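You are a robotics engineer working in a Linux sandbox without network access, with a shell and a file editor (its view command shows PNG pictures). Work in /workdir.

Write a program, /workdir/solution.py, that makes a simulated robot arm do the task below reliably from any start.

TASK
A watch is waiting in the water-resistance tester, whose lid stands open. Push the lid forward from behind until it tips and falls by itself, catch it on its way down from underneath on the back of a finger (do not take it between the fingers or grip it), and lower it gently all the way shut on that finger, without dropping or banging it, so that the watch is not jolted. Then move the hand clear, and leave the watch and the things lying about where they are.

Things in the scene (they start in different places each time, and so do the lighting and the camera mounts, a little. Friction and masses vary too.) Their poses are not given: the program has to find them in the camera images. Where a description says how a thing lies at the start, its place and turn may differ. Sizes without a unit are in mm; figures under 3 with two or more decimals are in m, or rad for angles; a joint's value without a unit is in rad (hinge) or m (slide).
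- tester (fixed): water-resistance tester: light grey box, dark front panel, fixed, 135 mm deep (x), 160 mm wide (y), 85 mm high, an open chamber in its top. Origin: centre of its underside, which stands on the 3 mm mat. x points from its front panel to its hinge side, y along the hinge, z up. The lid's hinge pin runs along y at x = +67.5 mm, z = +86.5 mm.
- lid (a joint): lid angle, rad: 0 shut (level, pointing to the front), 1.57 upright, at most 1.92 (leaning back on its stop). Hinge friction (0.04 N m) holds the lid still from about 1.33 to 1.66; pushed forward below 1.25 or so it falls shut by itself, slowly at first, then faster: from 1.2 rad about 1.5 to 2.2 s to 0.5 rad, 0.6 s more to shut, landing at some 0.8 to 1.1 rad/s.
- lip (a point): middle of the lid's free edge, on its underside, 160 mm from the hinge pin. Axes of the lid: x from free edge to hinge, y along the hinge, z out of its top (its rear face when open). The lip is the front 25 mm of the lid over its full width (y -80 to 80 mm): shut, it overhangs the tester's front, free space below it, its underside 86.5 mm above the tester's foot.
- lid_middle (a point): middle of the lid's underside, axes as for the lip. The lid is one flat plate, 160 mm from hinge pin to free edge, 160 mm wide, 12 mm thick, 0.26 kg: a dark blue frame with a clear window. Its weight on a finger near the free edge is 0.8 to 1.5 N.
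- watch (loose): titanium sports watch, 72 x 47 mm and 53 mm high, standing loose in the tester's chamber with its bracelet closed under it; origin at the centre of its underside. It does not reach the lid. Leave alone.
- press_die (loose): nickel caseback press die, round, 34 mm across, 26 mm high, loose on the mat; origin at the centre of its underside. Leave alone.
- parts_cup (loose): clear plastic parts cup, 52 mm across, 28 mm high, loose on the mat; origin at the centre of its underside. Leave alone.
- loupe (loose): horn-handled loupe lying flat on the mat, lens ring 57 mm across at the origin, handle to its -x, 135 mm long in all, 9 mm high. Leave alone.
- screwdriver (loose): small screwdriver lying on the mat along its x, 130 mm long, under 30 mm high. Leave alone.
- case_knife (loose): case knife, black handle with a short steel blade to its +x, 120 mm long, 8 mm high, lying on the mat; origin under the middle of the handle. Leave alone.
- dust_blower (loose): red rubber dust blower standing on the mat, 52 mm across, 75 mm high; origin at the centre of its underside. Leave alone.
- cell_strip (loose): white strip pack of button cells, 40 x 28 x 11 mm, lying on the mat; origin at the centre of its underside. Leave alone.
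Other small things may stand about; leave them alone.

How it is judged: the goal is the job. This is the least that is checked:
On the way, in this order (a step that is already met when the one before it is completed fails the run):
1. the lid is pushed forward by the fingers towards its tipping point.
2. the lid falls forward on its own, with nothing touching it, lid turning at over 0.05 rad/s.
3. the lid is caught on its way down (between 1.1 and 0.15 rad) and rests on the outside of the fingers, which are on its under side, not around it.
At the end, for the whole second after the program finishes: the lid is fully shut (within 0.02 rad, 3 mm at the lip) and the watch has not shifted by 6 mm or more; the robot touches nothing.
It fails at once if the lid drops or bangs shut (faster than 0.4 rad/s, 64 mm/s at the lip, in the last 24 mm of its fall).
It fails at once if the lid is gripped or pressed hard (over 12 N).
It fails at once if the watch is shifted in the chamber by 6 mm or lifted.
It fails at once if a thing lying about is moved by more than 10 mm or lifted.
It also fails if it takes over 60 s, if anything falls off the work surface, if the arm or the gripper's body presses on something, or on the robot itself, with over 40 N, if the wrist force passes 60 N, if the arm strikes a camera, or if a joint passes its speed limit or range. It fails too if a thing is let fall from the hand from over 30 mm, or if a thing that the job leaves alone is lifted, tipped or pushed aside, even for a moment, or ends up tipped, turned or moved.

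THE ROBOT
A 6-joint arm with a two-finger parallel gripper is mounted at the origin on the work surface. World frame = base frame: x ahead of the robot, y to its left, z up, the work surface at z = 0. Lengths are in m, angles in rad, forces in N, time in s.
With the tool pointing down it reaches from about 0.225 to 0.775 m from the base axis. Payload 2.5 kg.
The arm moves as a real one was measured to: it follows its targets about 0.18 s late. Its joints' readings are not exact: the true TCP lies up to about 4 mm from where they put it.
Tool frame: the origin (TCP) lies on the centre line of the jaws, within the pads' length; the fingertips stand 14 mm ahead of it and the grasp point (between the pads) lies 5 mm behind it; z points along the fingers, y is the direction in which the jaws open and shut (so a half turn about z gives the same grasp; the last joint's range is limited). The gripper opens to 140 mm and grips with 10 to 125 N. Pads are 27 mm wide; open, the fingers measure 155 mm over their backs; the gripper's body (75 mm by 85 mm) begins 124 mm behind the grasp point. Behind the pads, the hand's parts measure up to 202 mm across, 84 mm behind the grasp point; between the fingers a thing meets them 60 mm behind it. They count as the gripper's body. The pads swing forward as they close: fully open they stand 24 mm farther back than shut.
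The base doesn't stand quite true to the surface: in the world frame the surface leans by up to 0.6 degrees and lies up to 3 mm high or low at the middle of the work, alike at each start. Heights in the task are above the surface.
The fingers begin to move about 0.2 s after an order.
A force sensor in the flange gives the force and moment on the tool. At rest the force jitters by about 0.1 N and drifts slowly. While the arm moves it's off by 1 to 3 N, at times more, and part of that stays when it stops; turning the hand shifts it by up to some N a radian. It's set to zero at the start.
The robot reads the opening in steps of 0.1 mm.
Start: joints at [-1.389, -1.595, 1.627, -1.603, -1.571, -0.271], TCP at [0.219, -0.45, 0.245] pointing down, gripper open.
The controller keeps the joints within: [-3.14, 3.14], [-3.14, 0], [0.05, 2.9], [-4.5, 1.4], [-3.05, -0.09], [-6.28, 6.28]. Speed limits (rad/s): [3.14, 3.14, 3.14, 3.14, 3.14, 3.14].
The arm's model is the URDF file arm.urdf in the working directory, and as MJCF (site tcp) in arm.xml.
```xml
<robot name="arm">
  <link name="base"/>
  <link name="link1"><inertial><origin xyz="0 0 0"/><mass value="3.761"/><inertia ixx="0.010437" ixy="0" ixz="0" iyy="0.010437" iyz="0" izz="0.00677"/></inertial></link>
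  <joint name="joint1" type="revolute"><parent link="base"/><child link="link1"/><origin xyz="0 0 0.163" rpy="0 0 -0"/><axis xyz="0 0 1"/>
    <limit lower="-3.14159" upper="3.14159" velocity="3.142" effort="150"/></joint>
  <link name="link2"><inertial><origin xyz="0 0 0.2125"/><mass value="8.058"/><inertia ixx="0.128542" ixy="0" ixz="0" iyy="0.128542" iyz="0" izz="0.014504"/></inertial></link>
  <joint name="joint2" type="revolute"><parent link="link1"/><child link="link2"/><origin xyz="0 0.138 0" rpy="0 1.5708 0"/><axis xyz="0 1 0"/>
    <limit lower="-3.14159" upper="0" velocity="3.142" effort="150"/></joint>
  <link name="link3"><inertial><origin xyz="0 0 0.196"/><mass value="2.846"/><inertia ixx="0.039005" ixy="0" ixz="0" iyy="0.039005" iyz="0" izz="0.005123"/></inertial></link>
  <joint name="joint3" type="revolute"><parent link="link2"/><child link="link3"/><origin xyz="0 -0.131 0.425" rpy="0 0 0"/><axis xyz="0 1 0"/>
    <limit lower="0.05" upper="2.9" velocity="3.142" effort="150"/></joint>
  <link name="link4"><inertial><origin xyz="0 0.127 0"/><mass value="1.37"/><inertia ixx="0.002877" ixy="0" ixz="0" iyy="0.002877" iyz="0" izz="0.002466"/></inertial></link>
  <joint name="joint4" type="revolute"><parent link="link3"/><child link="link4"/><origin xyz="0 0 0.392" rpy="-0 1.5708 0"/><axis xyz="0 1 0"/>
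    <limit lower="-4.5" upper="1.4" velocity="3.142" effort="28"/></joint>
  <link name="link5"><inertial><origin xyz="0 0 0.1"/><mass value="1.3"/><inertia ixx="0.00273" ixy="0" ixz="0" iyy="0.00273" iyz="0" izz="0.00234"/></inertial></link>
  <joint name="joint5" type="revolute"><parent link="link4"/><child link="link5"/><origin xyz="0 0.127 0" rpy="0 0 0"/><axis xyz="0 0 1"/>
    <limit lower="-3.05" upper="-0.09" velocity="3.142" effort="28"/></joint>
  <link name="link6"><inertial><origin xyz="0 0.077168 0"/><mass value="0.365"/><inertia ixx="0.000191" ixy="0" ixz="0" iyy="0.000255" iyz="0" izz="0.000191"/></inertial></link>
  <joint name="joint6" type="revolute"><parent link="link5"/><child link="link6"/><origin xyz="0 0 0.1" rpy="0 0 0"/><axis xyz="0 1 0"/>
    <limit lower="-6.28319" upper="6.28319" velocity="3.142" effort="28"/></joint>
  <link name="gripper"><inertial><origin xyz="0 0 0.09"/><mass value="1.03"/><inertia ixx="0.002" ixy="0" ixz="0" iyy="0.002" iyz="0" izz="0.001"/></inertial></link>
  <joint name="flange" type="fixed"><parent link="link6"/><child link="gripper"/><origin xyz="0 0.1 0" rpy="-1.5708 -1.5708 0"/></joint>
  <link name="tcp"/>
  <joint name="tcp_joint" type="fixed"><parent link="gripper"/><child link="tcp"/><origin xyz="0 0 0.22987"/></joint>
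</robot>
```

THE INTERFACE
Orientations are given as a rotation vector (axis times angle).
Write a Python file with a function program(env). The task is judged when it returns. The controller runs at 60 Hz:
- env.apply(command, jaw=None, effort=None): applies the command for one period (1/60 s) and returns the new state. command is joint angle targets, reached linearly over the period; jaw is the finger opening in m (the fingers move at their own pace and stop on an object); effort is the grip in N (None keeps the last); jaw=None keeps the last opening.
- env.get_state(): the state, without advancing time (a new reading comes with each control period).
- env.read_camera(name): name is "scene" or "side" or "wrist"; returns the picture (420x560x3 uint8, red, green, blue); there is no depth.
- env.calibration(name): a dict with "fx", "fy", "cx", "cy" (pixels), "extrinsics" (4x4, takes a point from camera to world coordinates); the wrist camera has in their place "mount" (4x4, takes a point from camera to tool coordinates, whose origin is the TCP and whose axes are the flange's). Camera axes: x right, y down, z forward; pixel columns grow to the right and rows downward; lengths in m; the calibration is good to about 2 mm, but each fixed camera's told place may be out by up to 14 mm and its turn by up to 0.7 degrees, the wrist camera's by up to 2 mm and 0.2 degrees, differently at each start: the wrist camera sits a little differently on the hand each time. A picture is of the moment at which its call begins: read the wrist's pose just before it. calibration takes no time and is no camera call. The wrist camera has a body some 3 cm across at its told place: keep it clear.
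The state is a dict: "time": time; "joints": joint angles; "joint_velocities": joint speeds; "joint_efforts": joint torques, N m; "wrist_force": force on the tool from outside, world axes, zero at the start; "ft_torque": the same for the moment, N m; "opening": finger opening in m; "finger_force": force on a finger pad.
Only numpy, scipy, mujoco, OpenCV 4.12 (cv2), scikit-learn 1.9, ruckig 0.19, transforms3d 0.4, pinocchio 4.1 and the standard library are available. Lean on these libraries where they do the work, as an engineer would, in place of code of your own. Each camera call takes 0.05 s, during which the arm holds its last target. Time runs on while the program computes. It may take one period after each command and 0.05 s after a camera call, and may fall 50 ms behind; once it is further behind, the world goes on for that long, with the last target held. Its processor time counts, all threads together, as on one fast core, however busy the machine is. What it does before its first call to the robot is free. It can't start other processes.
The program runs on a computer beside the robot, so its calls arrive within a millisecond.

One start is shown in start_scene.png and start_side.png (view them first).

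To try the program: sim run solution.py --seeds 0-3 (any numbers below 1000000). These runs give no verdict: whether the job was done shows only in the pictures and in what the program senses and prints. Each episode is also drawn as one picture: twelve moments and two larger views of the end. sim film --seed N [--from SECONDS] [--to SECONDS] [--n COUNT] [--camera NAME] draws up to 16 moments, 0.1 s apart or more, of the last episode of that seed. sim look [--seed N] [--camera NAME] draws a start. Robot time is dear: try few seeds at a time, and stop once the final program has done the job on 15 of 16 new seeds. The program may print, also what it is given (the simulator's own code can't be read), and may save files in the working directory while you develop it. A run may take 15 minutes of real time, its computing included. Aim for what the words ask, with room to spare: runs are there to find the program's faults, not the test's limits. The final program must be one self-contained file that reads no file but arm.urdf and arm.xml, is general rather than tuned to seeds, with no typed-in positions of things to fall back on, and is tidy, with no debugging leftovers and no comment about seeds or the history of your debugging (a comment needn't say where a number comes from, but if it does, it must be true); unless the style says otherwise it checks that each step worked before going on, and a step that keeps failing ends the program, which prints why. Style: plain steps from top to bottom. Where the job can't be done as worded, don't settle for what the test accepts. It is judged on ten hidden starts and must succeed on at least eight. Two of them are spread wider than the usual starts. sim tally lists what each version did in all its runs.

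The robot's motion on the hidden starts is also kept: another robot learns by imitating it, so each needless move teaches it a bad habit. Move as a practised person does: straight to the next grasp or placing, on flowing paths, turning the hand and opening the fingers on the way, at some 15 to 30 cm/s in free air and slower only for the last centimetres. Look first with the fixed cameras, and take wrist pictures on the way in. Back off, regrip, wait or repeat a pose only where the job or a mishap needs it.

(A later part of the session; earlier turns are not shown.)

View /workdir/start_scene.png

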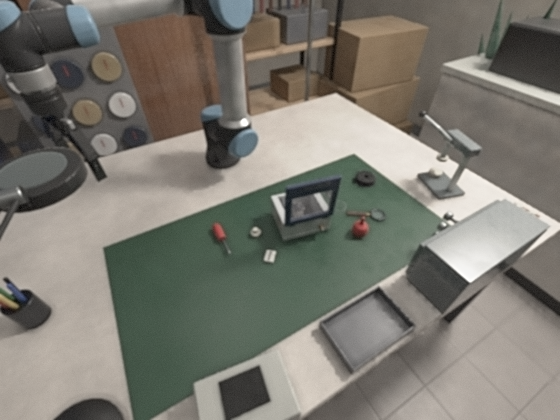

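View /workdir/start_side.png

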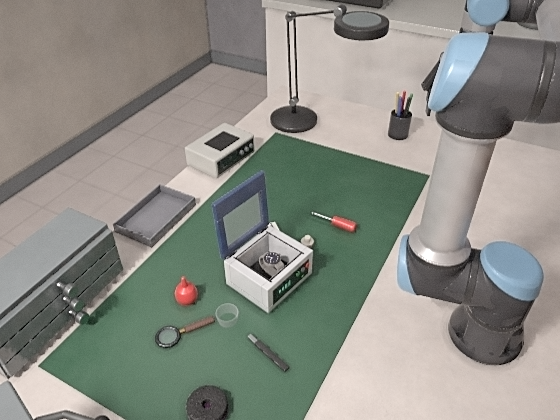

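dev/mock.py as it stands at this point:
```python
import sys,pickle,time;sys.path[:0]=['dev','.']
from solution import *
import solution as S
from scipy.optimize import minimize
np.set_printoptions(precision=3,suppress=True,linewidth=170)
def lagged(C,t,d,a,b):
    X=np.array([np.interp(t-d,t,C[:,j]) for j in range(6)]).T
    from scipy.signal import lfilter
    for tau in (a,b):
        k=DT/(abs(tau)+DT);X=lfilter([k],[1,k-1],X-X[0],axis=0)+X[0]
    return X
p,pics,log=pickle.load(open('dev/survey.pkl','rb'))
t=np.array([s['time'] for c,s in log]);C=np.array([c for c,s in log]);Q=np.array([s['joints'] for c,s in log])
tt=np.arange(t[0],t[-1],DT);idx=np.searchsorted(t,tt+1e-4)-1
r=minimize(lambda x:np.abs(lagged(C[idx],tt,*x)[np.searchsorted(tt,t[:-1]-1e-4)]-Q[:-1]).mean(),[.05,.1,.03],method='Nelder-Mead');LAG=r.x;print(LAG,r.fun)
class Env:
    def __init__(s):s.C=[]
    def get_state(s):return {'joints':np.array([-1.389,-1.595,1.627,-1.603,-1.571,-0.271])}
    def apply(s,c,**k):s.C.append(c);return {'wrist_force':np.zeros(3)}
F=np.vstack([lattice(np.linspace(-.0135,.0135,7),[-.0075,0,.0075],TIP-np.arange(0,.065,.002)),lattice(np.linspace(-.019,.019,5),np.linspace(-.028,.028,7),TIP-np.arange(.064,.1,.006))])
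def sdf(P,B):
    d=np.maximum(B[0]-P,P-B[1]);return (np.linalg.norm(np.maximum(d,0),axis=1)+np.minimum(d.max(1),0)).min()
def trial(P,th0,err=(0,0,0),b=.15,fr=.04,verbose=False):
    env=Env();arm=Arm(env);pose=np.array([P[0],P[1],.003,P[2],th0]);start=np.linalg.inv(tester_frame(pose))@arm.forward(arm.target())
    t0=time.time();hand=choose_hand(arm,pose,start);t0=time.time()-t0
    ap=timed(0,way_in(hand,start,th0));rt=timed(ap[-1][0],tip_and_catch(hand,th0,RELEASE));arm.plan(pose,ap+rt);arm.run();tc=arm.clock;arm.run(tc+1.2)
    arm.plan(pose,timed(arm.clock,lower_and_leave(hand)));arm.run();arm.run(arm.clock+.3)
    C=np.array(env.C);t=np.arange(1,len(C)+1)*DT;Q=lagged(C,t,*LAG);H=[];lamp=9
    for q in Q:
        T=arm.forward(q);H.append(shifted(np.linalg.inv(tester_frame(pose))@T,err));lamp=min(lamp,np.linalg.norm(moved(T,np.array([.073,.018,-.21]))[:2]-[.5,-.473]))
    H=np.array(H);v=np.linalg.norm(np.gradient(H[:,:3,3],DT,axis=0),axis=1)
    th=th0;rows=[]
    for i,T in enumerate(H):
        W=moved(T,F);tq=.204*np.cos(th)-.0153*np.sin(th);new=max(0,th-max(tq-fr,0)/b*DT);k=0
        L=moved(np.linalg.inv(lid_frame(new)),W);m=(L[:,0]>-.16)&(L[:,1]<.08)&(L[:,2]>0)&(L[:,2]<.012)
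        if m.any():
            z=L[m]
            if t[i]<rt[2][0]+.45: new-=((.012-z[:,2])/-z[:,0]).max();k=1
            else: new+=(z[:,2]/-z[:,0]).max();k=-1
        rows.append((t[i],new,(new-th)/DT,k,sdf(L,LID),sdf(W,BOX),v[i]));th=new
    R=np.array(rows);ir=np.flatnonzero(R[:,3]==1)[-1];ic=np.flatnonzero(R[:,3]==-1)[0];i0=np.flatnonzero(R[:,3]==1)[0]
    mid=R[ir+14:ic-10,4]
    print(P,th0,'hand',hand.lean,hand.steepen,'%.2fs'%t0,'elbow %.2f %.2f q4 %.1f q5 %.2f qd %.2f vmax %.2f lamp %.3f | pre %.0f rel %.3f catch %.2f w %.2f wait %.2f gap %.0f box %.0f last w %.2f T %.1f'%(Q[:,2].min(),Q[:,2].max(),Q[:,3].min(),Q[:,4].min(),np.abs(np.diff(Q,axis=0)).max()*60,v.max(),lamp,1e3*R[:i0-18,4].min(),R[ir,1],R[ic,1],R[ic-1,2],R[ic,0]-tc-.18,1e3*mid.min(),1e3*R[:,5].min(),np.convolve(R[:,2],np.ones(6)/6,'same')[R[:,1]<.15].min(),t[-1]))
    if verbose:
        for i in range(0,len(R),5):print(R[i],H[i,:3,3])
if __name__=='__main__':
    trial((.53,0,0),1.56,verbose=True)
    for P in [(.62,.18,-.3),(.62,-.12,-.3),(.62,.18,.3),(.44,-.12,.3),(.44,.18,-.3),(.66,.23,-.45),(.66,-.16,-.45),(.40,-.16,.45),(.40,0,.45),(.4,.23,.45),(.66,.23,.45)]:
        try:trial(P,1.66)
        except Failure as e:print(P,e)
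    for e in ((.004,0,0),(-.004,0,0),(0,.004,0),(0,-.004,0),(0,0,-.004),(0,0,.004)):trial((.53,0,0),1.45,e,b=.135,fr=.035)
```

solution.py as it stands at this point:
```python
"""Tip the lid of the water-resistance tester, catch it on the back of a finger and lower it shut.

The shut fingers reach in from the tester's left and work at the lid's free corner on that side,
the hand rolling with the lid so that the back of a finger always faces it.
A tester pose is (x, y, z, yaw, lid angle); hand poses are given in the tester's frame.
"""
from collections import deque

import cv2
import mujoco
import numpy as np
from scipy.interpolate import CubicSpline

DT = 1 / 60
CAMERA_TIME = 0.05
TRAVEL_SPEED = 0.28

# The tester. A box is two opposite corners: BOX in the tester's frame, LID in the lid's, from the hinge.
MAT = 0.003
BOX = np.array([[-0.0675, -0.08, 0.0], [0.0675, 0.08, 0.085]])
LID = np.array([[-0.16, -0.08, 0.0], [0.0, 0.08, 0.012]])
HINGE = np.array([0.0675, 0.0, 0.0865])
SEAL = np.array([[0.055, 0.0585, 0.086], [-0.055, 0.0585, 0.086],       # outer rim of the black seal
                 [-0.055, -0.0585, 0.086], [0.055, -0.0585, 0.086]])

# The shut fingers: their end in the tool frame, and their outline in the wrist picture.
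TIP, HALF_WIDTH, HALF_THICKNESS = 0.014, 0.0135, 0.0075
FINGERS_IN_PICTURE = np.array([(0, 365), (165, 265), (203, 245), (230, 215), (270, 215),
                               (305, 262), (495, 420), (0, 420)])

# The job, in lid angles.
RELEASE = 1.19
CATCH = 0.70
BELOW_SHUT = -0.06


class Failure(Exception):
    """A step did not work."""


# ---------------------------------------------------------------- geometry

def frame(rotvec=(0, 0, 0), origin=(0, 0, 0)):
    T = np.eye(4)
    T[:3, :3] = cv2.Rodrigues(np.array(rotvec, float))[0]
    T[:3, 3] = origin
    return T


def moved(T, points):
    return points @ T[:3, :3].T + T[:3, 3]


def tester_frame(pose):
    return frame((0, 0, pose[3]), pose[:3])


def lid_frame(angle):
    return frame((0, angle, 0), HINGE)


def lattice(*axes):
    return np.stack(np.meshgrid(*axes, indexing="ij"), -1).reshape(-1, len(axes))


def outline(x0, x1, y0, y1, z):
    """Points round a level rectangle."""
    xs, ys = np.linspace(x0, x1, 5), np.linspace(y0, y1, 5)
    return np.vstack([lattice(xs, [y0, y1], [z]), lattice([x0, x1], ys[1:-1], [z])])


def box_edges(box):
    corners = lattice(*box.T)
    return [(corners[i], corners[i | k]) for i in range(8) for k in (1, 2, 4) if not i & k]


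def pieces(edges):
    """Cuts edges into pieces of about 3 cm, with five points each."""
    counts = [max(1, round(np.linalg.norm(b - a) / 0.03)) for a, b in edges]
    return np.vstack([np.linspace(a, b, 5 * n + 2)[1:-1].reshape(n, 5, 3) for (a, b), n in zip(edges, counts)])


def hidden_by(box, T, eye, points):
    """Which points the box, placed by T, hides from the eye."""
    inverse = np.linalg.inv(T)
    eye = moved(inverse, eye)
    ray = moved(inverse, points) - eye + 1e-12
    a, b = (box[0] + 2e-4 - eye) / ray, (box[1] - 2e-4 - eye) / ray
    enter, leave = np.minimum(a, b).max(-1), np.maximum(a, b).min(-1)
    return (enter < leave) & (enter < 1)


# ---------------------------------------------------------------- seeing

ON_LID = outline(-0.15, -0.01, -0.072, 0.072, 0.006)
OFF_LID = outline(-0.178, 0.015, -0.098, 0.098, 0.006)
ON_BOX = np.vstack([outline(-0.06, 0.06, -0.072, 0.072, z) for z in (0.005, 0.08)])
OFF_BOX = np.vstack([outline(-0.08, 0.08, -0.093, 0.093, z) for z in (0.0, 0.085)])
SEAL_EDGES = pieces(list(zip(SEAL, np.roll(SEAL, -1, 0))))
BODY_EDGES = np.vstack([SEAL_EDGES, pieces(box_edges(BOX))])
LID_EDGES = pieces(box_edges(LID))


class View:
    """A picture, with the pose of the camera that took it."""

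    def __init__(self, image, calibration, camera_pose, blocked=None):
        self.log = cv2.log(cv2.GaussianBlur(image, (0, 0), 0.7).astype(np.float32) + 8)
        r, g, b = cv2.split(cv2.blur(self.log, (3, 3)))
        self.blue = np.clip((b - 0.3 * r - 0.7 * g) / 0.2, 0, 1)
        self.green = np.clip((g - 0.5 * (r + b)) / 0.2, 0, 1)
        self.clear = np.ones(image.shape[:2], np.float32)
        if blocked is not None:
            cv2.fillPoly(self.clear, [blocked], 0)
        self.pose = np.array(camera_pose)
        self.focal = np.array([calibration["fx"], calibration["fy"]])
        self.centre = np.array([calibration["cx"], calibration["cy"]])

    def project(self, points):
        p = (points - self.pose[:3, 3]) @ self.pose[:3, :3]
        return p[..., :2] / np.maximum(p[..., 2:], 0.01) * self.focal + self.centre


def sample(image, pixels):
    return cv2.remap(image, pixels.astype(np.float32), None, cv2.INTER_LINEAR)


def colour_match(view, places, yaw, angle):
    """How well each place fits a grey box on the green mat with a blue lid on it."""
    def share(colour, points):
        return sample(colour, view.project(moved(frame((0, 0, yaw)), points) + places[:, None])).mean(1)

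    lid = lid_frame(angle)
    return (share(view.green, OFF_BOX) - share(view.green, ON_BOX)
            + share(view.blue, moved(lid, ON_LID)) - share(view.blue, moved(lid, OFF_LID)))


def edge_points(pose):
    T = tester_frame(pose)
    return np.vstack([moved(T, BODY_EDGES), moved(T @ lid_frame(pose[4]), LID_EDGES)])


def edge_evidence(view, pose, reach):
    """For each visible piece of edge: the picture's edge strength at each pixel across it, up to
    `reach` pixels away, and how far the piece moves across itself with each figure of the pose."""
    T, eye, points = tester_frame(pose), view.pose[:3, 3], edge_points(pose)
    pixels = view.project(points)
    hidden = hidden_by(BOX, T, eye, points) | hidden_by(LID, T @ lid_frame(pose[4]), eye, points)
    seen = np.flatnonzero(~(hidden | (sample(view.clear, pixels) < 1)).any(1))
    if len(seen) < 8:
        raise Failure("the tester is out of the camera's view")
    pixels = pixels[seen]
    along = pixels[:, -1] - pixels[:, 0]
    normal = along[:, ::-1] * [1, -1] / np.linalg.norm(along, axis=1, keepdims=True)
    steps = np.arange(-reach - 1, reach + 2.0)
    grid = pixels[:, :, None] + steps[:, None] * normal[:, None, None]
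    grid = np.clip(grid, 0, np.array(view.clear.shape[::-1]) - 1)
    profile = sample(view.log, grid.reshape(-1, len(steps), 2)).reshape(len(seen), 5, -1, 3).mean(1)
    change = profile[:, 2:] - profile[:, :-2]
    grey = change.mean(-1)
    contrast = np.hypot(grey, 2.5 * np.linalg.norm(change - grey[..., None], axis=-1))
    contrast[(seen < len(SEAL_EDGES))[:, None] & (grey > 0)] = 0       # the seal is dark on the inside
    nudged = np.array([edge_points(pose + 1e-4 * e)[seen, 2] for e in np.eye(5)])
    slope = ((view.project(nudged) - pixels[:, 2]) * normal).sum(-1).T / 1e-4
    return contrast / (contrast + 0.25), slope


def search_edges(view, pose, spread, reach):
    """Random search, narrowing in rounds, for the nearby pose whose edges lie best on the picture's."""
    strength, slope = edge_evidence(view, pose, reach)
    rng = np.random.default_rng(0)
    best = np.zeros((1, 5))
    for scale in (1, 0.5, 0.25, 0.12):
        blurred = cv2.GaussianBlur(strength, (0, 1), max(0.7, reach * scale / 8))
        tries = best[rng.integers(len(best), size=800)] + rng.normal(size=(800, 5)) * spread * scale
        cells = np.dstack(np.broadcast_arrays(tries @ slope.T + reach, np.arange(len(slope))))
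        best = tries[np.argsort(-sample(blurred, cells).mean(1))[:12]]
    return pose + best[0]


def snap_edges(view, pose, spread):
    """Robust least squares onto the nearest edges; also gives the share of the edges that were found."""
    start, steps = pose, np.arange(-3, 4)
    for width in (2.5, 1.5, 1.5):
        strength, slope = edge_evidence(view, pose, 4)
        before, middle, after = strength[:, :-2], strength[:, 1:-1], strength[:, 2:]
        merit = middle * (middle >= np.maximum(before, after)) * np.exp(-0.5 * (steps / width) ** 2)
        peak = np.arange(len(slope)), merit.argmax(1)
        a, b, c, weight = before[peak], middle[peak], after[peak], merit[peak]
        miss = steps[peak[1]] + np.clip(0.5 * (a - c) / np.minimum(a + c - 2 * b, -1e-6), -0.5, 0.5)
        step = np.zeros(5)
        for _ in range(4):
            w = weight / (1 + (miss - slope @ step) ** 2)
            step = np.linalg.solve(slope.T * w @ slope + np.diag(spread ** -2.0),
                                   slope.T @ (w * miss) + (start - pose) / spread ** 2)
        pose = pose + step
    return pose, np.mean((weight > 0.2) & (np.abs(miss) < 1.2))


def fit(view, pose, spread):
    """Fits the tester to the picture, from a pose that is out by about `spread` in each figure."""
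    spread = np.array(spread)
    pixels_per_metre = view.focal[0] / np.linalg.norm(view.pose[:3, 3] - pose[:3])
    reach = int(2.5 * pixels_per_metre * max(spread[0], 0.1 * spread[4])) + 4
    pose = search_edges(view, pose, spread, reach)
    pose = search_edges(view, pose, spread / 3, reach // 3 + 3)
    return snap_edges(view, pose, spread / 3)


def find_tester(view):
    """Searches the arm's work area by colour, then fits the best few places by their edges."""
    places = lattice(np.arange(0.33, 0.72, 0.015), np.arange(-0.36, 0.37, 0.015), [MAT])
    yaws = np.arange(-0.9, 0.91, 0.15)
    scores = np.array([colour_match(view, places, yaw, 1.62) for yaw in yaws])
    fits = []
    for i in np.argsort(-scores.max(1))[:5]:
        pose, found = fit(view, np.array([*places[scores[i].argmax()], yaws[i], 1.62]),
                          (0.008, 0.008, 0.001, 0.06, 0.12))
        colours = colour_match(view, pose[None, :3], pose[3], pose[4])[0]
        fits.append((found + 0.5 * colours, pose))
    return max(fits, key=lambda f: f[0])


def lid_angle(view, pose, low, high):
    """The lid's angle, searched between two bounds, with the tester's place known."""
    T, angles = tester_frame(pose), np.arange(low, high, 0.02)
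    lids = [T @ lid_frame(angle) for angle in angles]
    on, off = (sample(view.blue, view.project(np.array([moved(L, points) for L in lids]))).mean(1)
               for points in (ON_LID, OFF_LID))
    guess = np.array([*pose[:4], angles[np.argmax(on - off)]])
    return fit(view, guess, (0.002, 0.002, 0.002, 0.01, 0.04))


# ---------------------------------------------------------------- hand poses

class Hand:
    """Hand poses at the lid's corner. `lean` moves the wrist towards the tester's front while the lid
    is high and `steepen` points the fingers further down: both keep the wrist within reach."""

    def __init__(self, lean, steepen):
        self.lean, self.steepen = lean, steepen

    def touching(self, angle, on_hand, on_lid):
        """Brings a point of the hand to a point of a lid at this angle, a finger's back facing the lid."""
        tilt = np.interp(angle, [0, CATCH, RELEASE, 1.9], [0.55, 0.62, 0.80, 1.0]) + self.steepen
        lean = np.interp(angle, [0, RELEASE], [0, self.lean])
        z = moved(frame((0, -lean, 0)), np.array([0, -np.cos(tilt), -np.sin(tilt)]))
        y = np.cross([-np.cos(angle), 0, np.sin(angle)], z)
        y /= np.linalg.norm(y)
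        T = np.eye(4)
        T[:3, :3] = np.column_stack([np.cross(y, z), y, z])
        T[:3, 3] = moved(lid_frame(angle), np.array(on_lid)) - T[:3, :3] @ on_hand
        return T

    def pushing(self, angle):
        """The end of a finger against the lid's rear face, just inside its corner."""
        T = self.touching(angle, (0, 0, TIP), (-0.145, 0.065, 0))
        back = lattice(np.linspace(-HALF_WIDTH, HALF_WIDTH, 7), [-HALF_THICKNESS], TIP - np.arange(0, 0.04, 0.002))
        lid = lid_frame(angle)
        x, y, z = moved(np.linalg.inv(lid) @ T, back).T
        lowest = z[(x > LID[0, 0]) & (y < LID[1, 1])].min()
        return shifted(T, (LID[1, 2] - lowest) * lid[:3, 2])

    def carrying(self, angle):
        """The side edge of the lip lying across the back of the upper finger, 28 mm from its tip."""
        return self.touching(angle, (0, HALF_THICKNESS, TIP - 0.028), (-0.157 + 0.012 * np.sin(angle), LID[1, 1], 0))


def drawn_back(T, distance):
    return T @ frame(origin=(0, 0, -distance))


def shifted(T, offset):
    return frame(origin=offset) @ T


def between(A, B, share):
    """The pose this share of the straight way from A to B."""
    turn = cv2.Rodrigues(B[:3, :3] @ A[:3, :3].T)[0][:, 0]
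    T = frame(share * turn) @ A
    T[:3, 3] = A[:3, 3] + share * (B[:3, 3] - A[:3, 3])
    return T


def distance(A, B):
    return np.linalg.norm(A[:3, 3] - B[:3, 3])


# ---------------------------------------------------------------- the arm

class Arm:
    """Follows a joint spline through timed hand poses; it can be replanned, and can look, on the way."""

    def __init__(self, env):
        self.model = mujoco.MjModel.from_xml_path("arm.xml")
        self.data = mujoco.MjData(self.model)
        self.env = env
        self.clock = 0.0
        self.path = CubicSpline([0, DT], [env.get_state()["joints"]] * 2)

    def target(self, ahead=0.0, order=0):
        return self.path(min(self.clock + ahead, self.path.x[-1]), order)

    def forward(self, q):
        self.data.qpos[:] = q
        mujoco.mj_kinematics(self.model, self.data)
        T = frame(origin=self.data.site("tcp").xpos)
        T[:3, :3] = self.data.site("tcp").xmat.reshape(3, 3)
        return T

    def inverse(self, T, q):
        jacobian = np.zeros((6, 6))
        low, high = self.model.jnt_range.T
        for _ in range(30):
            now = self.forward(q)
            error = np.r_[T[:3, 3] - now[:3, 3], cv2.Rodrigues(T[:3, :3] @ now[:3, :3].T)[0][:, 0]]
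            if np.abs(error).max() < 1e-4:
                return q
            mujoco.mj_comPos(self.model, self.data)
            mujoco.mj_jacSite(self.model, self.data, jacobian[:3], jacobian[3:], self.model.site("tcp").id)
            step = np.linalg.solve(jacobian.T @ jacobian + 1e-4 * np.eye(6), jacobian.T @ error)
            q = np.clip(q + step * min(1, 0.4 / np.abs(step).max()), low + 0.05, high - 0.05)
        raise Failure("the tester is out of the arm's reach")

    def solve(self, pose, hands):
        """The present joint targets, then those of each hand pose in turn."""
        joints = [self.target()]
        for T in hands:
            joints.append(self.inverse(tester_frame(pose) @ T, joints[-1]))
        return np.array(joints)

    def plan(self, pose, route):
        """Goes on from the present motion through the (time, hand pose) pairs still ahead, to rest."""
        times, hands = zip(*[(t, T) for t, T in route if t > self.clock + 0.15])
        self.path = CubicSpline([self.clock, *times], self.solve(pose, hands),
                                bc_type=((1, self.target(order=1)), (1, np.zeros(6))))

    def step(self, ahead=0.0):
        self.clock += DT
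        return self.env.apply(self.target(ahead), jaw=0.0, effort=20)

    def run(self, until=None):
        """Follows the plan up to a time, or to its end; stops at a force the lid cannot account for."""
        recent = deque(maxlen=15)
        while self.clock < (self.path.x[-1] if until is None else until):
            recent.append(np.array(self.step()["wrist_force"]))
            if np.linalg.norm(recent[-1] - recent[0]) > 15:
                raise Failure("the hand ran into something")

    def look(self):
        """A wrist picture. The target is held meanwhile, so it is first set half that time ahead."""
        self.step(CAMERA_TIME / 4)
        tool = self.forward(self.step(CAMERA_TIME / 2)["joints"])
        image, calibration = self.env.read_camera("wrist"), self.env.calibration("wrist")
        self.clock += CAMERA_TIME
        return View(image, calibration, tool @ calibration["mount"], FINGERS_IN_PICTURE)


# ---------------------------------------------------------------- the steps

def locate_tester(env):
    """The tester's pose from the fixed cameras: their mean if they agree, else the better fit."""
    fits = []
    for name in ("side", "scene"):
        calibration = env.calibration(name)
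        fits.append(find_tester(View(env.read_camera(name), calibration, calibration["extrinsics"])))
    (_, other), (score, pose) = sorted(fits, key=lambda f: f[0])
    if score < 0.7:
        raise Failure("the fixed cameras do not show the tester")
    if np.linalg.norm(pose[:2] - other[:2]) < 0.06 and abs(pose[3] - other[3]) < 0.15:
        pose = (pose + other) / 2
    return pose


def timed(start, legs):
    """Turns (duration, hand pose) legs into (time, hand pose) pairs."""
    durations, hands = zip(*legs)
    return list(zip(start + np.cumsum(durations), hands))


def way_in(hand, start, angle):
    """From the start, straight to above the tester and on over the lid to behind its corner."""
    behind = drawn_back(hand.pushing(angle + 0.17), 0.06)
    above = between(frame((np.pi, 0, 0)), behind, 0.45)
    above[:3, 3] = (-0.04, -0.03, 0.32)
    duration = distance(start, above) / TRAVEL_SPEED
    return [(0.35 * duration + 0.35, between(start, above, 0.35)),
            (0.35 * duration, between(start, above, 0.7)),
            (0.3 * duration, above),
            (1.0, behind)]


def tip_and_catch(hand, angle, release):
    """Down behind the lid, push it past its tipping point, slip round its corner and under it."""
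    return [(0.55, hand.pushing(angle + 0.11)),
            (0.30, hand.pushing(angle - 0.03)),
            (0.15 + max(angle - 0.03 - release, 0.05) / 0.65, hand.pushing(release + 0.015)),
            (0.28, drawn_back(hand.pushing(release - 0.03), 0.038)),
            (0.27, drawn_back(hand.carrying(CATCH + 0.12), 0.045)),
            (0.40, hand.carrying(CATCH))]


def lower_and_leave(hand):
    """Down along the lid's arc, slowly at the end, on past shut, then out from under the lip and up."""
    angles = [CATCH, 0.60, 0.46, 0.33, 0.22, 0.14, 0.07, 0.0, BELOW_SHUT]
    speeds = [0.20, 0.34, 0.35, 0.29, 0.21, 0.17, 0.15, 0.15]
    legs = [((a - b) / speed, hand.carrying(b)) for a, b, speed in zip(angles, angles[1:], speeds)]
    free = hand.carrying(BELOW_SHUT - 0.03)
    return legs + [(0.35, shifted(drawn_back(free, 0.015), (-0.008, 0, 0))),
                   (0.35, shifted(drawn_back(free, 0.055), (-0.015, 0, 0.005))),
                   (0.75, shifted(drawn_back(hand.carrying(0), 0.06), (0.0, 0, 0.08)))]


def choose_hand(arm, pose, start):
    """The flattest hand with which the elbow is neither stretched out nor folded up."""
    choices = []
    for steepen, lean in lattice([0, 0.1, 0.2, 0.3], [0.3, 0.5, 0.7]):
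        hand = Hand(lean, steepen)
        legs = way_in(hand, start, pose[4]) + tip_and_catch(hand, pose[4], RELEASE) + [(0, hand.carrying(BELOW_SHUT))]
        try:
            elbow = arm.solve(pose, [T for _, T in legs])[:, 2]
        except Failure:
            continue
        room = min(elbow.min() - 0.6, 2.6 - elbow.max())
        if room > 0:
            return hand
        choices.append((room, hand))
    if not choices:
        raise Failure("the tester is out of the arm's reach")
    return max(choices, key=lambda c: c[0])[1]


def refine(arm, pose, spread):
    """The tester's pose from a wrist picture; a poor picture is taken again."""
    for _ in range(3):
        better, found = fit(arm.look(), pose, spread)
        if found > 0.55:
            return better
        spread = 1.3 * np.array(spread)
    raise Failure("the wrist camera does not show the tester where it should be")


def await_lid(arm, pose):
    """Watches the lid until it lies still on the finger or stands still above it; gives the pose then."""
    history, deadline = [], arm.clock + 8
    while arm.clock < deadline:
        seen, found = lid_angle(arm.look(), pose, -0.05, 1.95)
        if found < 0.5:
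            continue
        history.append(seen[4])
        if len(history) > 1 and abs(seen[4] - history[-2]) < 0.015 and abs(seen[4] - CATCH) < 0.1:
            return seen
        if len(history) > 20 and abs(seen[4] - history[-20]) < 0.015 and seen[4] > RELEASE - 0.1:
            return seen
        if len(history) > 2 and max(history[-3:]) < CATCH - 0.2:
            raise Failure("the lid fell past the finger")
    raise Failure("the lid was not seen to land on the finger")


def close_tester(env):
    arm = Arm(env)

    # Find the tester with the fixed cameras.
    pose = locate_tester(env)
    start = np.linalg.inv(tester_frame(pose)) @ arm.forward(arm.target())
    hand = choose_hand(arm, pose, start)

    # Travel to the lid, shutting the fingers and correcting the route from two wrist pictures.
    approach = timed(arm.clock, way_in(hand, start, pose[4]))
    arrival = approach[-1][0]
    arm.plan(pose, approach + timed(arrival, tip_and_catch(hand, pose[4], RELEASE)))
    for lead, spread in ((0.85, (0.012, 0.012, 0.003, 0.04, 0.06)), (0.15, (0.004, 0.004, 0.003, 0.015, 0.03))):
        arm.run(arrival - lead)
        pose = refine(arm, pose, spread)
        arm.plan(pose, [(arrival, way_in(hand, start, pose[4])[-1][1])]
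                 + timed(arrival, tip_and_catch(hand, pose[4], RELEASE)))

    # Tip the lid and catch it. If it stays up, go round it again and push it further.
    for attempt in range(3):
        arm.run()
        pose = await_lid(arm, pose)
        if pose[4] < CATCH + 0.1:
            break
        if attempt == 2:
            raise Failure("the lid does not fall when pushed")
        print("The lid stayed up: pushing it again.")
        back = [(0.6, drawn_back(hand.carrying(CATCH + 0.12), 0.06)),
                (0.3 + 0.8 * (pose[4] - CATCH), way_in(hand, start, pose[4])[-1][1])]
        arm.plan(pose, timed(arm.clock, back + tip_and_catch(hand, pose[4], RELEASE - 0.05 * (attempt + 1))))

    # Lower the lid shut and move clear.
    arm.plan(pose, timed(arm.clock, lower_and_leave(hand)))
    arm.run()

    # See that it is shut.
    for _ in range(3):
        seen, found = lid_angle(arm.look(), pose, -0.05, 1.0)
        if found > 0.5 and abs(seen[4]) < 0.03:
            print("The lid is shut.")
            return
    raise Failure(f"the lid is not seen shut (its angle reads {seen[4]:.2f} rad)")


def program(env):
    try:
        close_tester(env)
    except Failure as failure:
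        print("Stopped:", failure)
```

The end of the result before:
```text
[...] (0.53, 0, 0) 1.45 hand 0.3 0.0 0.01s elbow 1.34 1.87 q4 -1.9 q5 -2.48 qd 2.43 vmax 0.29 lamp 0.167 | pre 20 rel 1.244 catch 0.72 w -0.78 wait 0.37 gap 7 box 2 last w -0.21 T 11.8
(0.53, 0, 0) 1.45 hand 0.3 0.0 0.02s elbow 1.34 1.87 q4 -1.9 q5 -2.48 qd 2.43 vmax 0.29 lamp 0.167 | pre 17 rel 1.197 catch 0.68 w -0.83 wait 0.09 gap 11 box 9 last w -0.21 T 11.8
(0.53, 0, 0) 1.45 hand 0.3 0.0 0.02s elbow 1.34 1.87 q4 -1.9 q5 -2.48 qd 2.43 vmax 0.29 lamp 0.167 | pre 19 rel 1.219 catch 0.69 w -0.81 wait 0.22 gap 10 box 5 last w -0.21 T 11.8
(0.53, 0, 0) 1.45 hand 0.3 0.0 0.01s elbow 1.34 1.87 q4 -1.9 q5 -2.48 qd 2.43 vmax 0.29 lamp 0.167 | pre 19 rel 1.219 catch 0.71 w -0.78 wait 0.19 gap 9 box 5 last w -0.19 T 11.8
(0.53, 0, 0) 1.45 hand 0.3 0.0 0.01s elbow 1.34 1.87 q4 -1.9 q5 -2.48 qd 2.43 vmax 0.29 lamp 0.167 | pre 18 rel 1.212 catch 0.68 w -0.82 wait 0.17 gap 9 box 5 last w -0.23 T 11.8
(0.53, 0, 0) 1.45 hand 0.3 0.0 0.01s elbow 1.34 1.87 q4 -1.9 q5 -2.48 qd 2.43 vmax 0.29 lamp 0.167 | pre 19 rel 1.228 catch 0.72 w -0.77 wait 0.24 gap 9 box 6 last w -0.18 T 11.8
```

```bash
cd /workdir; cat > dev/t5.py <<'E'
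exec(open('dev/mock.py').read().split("if __name__")[0])
for P in [(.62,.18,-.3),(.66,.23,-.45),(.4,-.16,.45),(.44,-.12,.3)]:
  print(P)
  for steepen,lean in lattice([0,.2,.4],[0,.3,.6,.9]):
    env=Env();arm=Arm(env);pose=np.array([P[0],P[1],.003,P[2],1.66]);start=np.linalg.inv(tester_frame(pose))@arm.forward(arm.target())
    hand=Hand(lean,steepen);legs=way_in(hand,start,1.66)+tip_and_catch(hand,1.66,RELEASE)+lower_and_leave(hand)[3::4];q=arm.target();o=[]
    for _,T in legs:
        try:q=arm.inverse(tester_frame(pose)@T,q);o.append(q[2])
        except Failure:o.append(np.nan)
    print(steepen,lean,np.round(o,2))
E
python3 dev/t5.py
```

```text
[0.052 0.085 0.032] 7.322322038413825e-05
(0.62, 0.18, -0.3)
0.0 0.0 [1.67 1.37 0.73  nan  nan  nan  nan  nan  nan 0.12 0.53 0.61]
0.0 0.3 [1.68 1.39 0.78  nan  nan  nan 0.35  nan  nan 0.48 0.59 0.6 ]
0.0 0.6 [1.7  1.4  0.8  0.62 0.8  0.8  0.8  0.6  0.43 0.67 0.64 0.6 ]
0.0 0.9 [1.71 1.4  0.8  1.04 1.12 1.11 1.05 0.89 0.66 0.8  0.68 0.6 ]
0.2 0.0 [1.69 1.42 0.87  nan  nan  nan  nan  nan  nan 0.57 0.8  0.86]
0.2 0.3 [1.71 1.45 0.92 0.23 0.6  0.63 0.74 0.53 0.56 0.79 0.85 0.86]
0.2 0.6 [1.72 1.47 0.95 0.96 1.05 1.05 1.1  0.98 0.84 0.96 0.9  0.86]
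0.2 0.9 [1.74 1.47 0.96 1.33 1.34 1.33 1.34 1.25 1.04 1.1  0.94 0.86]
0.4 0.0 [1.71 1.48 1.    nan  nan  nan 0.42  nan 0.54 0.82 1.01 1.07]
0.4 0.3 [1.73 1.51 1.06 0.71 0.87 0.89 0.99 0.86 0.87 1.02 1.06 1.07]
0.4 0.6 [1.76 1.54 1.1  1.21 1.26 1.27 1.31 1.24 1.11 1.18 1.11 1.07]
0.4 0.9 [1.77 1.55 1.12 1.55 1.52 1.52 1.55 1.5  1.31 1.33 1.15 1.07]
(0.66, 0.23, -0.45)
0.0 0.0 [1.66 1.27 0.2   nan  nan  nan  nan  nan  nan  nan  nan  nan]
0.0 0.3 [1.67 1.28 0.21  nan  nan  nan  nan  nan  nan  nan  nan  nan]
0.0 0.6 [1.67 1.27  nan  nan  nan  nan  nan  nan  nan  nan  nan  nan]
0.0 0.9 [1.68 1.24  nan 0.22 0.51 0.43  nan  nan  nan  nan  nan  nan]
0.2 0.0 [1.68 1.34 0.55  nan  nan  nan  nan  nan  nan  nan  nan  nan]
0.2 0.3 [1.69 1.35 0.55  nan  nan  nan  nan  nan  nan  nan  nan  nan]
0.2 0.6 [1.7  1.34 0.51 0.31 0.54 0.51 0.47  nan  nan  nan  nan  nan]
0.2 0.9 [1.71 1.32 0.42 0.89 0.94 0.91 0.82 0.64  nan 0.31  nan  nan]
0.4 0.0 [1.7  1.41 0.76  nan  nan  nan  nan  nan  nan  nan 0.29 0.43]
0.4 0.3 [1.72 1.42 0.76  nan 0.37 0.36 0.43  nan  nan 0.32 0.41 0.43]
0.4 0.6 [1.73 1.41 0.74 0.85 0.92 0.9  0.89 0.76 0.48 0.62 0.5  0.43]
0.4 0.9 [1.74 1.39 0.69 1.22 1.21 1.19 1.16 1.08 0.77 0.81 0.57 0.43]
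(0.4, -0.16, 0.45)
0.0 0.0 [1.67 1.7  1.7  1.89 2.03 2.08 2.27 2.22 2.53 2.69  nan  nan]
0.0 0.3 [1.71 1.79 1.81 2.15 2.24 2.28 2.45 2.41 2.64 2.77  nan  nan]
0.0 0.6 [1.76 1.89 1.94 2.41 2.45 2.49 2.63 2.6  2.75 2.85  nan  nan]
0.0 0.9 [1.82 1.99 2.07 2.68 2.68 2.71 2.81  nan  nan  nan  nan  nan]
0.2 0.0 [1.66 1.67 1.65 1.77 1.91 1.97 2.15 2.1  2.42 2.58 2.81  nan]
0.2 0.3 [1.72 1.78 1.78 2.04 2.14 2.18 2.35 2.3  2.53 2.66 2.83  nan]
0.2 0.6 [1.78 1.9  1.93 2.32 2.37 2.4  2.54 2.48 2.62 2.75  nan  nan]
0.2 0.9 [1.84 2.02 2.08 2.59 2.62 2.64  nan  nan  nan  nan  nan  nan]
0.4 0.0 [1.65 1.64 1.6  1.63 1.79 1.85 2.03 1.97 2.29 2.46 2.69 2.81]
0.4 0.3 [1.72 1.78 1.76 1.92 2.04 2.07 2.23 2.18 2.41 2.55 2.72 2.81]
0.4 0.6 [1.8  1.92 1.92 2.2  2.28 2.3  2.41 2.33 2.45 2.62 2.74 2.81]
0.4 0.9 [1.87 2.05 2.09 2.44 2.52 2.53 2.48  nan  nan  nan 2.76 2.81]
(0.44, -0.12, 0.3)
0.0 0.0 [1.66 1.65 1.61 1.65 1.8  1.86 2.04 1.99 2.27 2.42 2.6  2.66]
0.0 0.3 [1.7  1.73 1.72 1.95 2.04 2.09 2.26 2.21 2.4  2.52 2.63 2.66]
0.0 0.6 [1.75 1.83 1.84 2.24 2.27 2.31 2.46 2.43 2.53 2.61 2.66 2.66]
0.0 0.9 [1.79 1.92 1.97 2.5  2.49 2.52 2.64 2.64 2.66 2.7  2.69 2.66]
0.2 0.0 [1.66 1.64 1.58 1.56 1.71 1.78 1.96 1.9  2.2  2.36 2.56 2.64]
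0.2 0.3 [1.71 1.74 1.71 1.89 1.98 2.03 2.21 2.16 2.35 2.47 2.6  2.64]
0.2 0.6 [1.77 1.85 1.86 2.2  2.24 2.28 2.44 2.41 2.51 2.59 2.63 2.64]
0.2 0.9 [1.82 1.96 2.01 2.51 2.49 2.52 2.66 2.65 2.66 2.7  2.66 2.64]
0.4 0.0 [1.66 1.63 1.55 1.46 1.63 1.69 1.87 1.81 2.13 2.29 2.5  2.6 ]
0.4 0.3 [1.72 1.75 1.71 1.81 1.92 1.96 2.14 2.08 2.29 2.41 2.54 2.6 ]
0.4 0.6 [1.79 1.88 1.88 2.14 2.2  2.23 2.38 2.34 2.45 2.54 2.58 2.6 ]
0.4 0.9 [1.85 2.01 2.05 2.47 2.47 2.5  2.62 2.58 2.61 2.66 2.62 2.6 ]
```

```bash
cd /workdir; python3 - <<'E'
s=open('solution.py').read()
def rep(a,b):
    global s
    assert s.count(a)==1,a
    s=s.replace(a,b)
a=s.index('class Hand:');b=s.index('        y /= np.linalg.norm(y)')
s=s[:a]+'''class Hand:
    """Hand poses at the lid's corner, in one posture. The leans (with the lid shut, and with it high)
    move the wrist towards the tester's front; `steepen` points the fingers further down."""

    def __init__(self, lean_shut, lean_high, steepen):
        self.leans, self.steepen = (lean_shut, lean_high), steepen

    def touching(self, angle, on_hand, on_lid):
        """Brings a point of the hand to a point of a lid at this angle, a finger's back facing the lid."""
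        tilt = np.interp(angle, [0, CATCH, RELEASE, 1.9], [0.55, 0.62, 0.76, 1.0]) + self.steepen
        lean = np.interp(angle, [0, RELEASE], self.leans)
        roll = np.interp(angle, [0, CATCH, RELEASE, 1.9], [0, CATCH, 1.0, 1.3])
        z = moved(frame((0, -lean, 0)), np.array([0, -np.cos(tilt), -np.sin(tilt)]))
        y = np.cross([-np.cos(roll), 0, np.sin(roll)], z)
'''+s[b:]
rep('''        return self.touching(angle, (0, HALF_THICKNESS, TIP - 0.028), (-0.157 + 0.012 * np.sin(angle), LID[1, 1], 0))''',
'''        radius = np.interp(angle, [0.25, CATCH], [0.160, 0.150])      # low down, clear of the tester's front
        return self.touching(angle, (0, HALF_THICKNESS, TIP - 0.028), (-radius, LID[1, 1], 0))''')
rep('''BELOW_SHUT = -0.06
''','''BELOW_SHUT = -0.06

# Hand postures (see Hand), best first: the later ones are for a tester very near or very far.
POSTURES = [(0, 0.3, 0), (0, 0.55, 0), (-0.3, 0.15, 0), (0, 0.55, 0.15), (-0.6, 0, 0), (0, 0.7, 0.28), (0, 0.7, 0.4)]
''')
a=s.index('    return [(0.55, hand.pushing(angle + 0.11))');b=s.index('def lower_and_leave')
s=s[:a]+'''    pushed, caught = hand.pushing(release), hand.carrying(CATCH)
    off_corner, beside_lid = between(pushed, caught, 0.25), between(pushed, caught, 0.7)
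    off_corner[:3, 3] = drawn_back(hand.pushing(release - 0.03), 0.043)[:3, 3]
    beside_lid[:3, 3] = drawn_back(hand.carrying(CATCH + 0.14), 0.048)[:3, 3]
    return [(0.55, hand.pushing(angle + 0.11)),
            (0.30, hand.pushing(angle - 0.03)),
            (0.15 + max(angle - 0.03 - release, 0.05) / 0.65, pushed),
            (0.30, off_corner),
            (0.27, beside_lid),
            (0.40, caught)]


'''+s[b:]
a=s.index('    free = hand.carrying');b=s.index('def choose_hand')
s=s[:a]+'''    free = hand.carrying(BELOW_SHUT - 0.025)
    return legs + [(0.35, shifted(drawn_back(free, 0.010), (-0.010, 0, 0))),
                   (0.30, shifted(drawn_back(free, 0.030), (-0.030, 0, 0.010))),
                   (0.60, shifted(drawn_back(free, 0.040), (-0.040, 0, 0.075)))]


'''+s[b:]
rep('''    for steepen, lean in lattice([0, 0.1, 0.2, 0.3], [0.3, 0.5, 0.7]):
        hand = Hand(lean, steepen)
''','''    for posture in POSTURES:
        hand = Hand(*posture)
''')
rep('[(0, hand.carrying(BELOW_SHUT))]','lower_and_leave(hand)')
rep('2.6 - elbow.max()','2.5 - elbow.max()')
rep('The flattest hand with','The first posture in')
rep('RELEASE = 1.19','RELEASE = 1.18')
open('solution.py','w').write(s)
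E
sed -i 's/hand.lean,/hand.leans,/; s/,verbose=True//' dev/mock.py; python3 dev/mock.py
```

```text
[0.052 0.085 0.032] 7.322322038413825e-05
(0.53, 0, 0) 1.56 hand (0, 0.3) 0 0.02s elbow 1.35 1.88 q4 -1.9 q5 -2.48 qd 1.18 vmax 0.29 lamp 0.175 | pre 19 rel 1.188 catch 0.70 w -0.69 wait 0.25 gap 13 box 10 last w -0.21 T 11.8
(0.62, 0.18, -0.3) 1.66 hand (0, 0.7) 0.28 0.12s elbow 0.74 1.77 q4 -2.2 q5 -2.42 qd 1.83 vmax 0.30 lamp 0.181 | pre 6 rel 1.188 catch 0.70 w -0.69 wait 0.20 gap 8 box 8 last w -0.20 T 12.7
(0.62, -0.12, -0.3) 1.66 hand (0, 0.3) 0 0.02s elbow 0.86 1.63 q4 -1.7 q5 -2.46 qd 1.12 vmax 0.29 lamp 0.130 | pre 18 rel 1.183 catch 0.70 w -0.70 wait 0.19 gap 13 box 10 last w -0.21 T 11.8
(0.62, 0.18, 0.3) 1.66 hand (0, 0.3) 0 0.02s elbow 0.96 1.75 q4 -1.9 q5 -2.51 qd 1.11 vmax 0.29 lamp 0.176 | pre 18 rel 1.187 catch 0.70 w -0.69 wait 0.20 gap 11 box 10 last w -0.21 T 12.6
(0.44, -0.12, 0.3) 1.66 hand (-0.6, 0) 0 0.13s elbow 1.61 2.38 q4 -2.1 q5 -2.63 qd 1.05 vmax 0.30 lamp 0.171 | pre 21 rel 1.171 catch 0.70 w -0.69 wait 0.09 gap 13 box 10 last w -0.19 T 11.4
(0.44, 0.18, -0.3) 1.66 hand (0, 0.3) 0 0.03s elbow 0.88 1.83 q4 -1.6 q5 -2.24 qd 0.95 vmax 0.30 lamp 0.218 | pre 18 rel 1.180 catch 0.70 w -0.70 wait 0.15 gap 13 box 10 last w -0.21 T 12.4
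(0.66, 0.23, -0.45) the tester is out of the arm's reach
(0.66, -0.16, -0.45) 1.66 hand (0, 0.55) 0 0.05s elbow 0.90 1.63 q4 -2.0 q5 -2.52 qd 1.40 vmax 0.29 lamp 0.112 | pre 16 rel 1.189 catch 0.70 w -0.69 wait 0.20 gap 9 box 10 last w -0.20 T 11.9
(0.4, -0.16, 0.45) 1.66 hand (-0.6, 0) 0 0.17s elbow 1.63 2.75 q4 -2.9 q5 -2.70 qd 1.33 vmax 0.30 lamp 0.175 | pre 20 rel 1.174 catch 0.70 w -0.69 wait 0.09 gap 13 box 10 last w -0.19 T 11.2
(0.4, 0, 0.45) 1.66 hand (-0.3, 0.15) 0 0.07s elbow 1.63 2.46 q4 -2.1 q5 -2.54 qd 1.23 vmax 0.29 lamp 0.201 | pre 19 rel 1.177 catch 0.70 w -0.69 wait 0.12 gap 14 box 11 last w -0.19 T 11.7
(0.4, 0.23, 0.45) 1.66 hand (0, 0.3) 0 0.02s elbow 1.46 1.94 q4 -1.9 q5 -2.43 qd 1.20 vmax 0.29 lamp 0.224 | pre 18 rel 1.184 catch 0.70 w -0.69 wait 0.19 gap 12 box 10 last w -0.21 T 12.5
(0.66, 0.23, 0.45) 1.66 hand (0, 0.3) 0 0.02s elbow 0.85 1.75 q4 -2.0 q5 -2.55 qd 1.05 vmax 0.29 lamp 0.172 | pre 18 rel 1.188 catch 0.70 w -0.70 wait 0.22 gap 11 box 10 last w -0.21 T 12.8
(0.53, 0, 0) 1.45 hand (0, 0.3) 0 0.02s elbow 1.36 1.88 q4 -1.9 q5 -2.48 qd 1.18 vmax 0.29 lamp 0.175 | pre 21 rel 1.218 catch 0.72 w -0.79 wait 0.17 gap 12 box 6 last w -0.21 T 11.6
(0.53, 0, 0) 1.45 hand (0, 0.3) 0 0.02s elbow 1.36 1.88 q4 -1.9 q5 -2.48 qd 1.18 vmax 0.29 lamp 0.175 | pre 19 rel 1.174 catch 0.68 w -0.82 wait -0.06 gap 13 box 14 last w -0.20 T 11.6
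(0.53, 0, 0) 1.45 hand (0, 0.3) 0 0.02s elbow 1.36 1.88 q4 -1.9 q5 -2.48 qd 1.18 vmax 0.29 lamp 0.175 | pre 20 rel 1.196 catch 0.69 w -0.82 wait 0.05 gap 13 box 10 last w -0.21 T 11.6
(0.53, 0, 0) 1.45 hand (0, 0.3) 0 0.02s elbow 1.36 1.88 q4 -1.9 q5 -2.48 qd 1.18 vmax 0.29 lamp 0.175 | pre 20 rel 1.196 catch 0.71 w -0.79 wait 0.02 gap 13 box 10 last w -0.19 T 11.6
(0.53, 0, 0) 1.45 hand (0, 0.3) 0 0.02s elbow 1.36 1.88 q4 -1.9 q5 -2.48 qd 1.18 vmax 0.29 lamp 0.175 | pre 20 rel 1.185 catch 0.68 w -0.82 wait 0.00 gap 13 box 10 last w -0.23 T 11.6
(0.53, 0, 0) 1.45 hand (0, 0.3) 0 0.02s elbow 1.36 1.88 q4 -1.9 q5 -2.48 qd 1.18 vmax 0.29 lamp 0.175 | pre 21 rel 1.205 catch 0.72 w -0.79 wait 0.07 gap 14 box 11 last w -0.19 T 11.6
```

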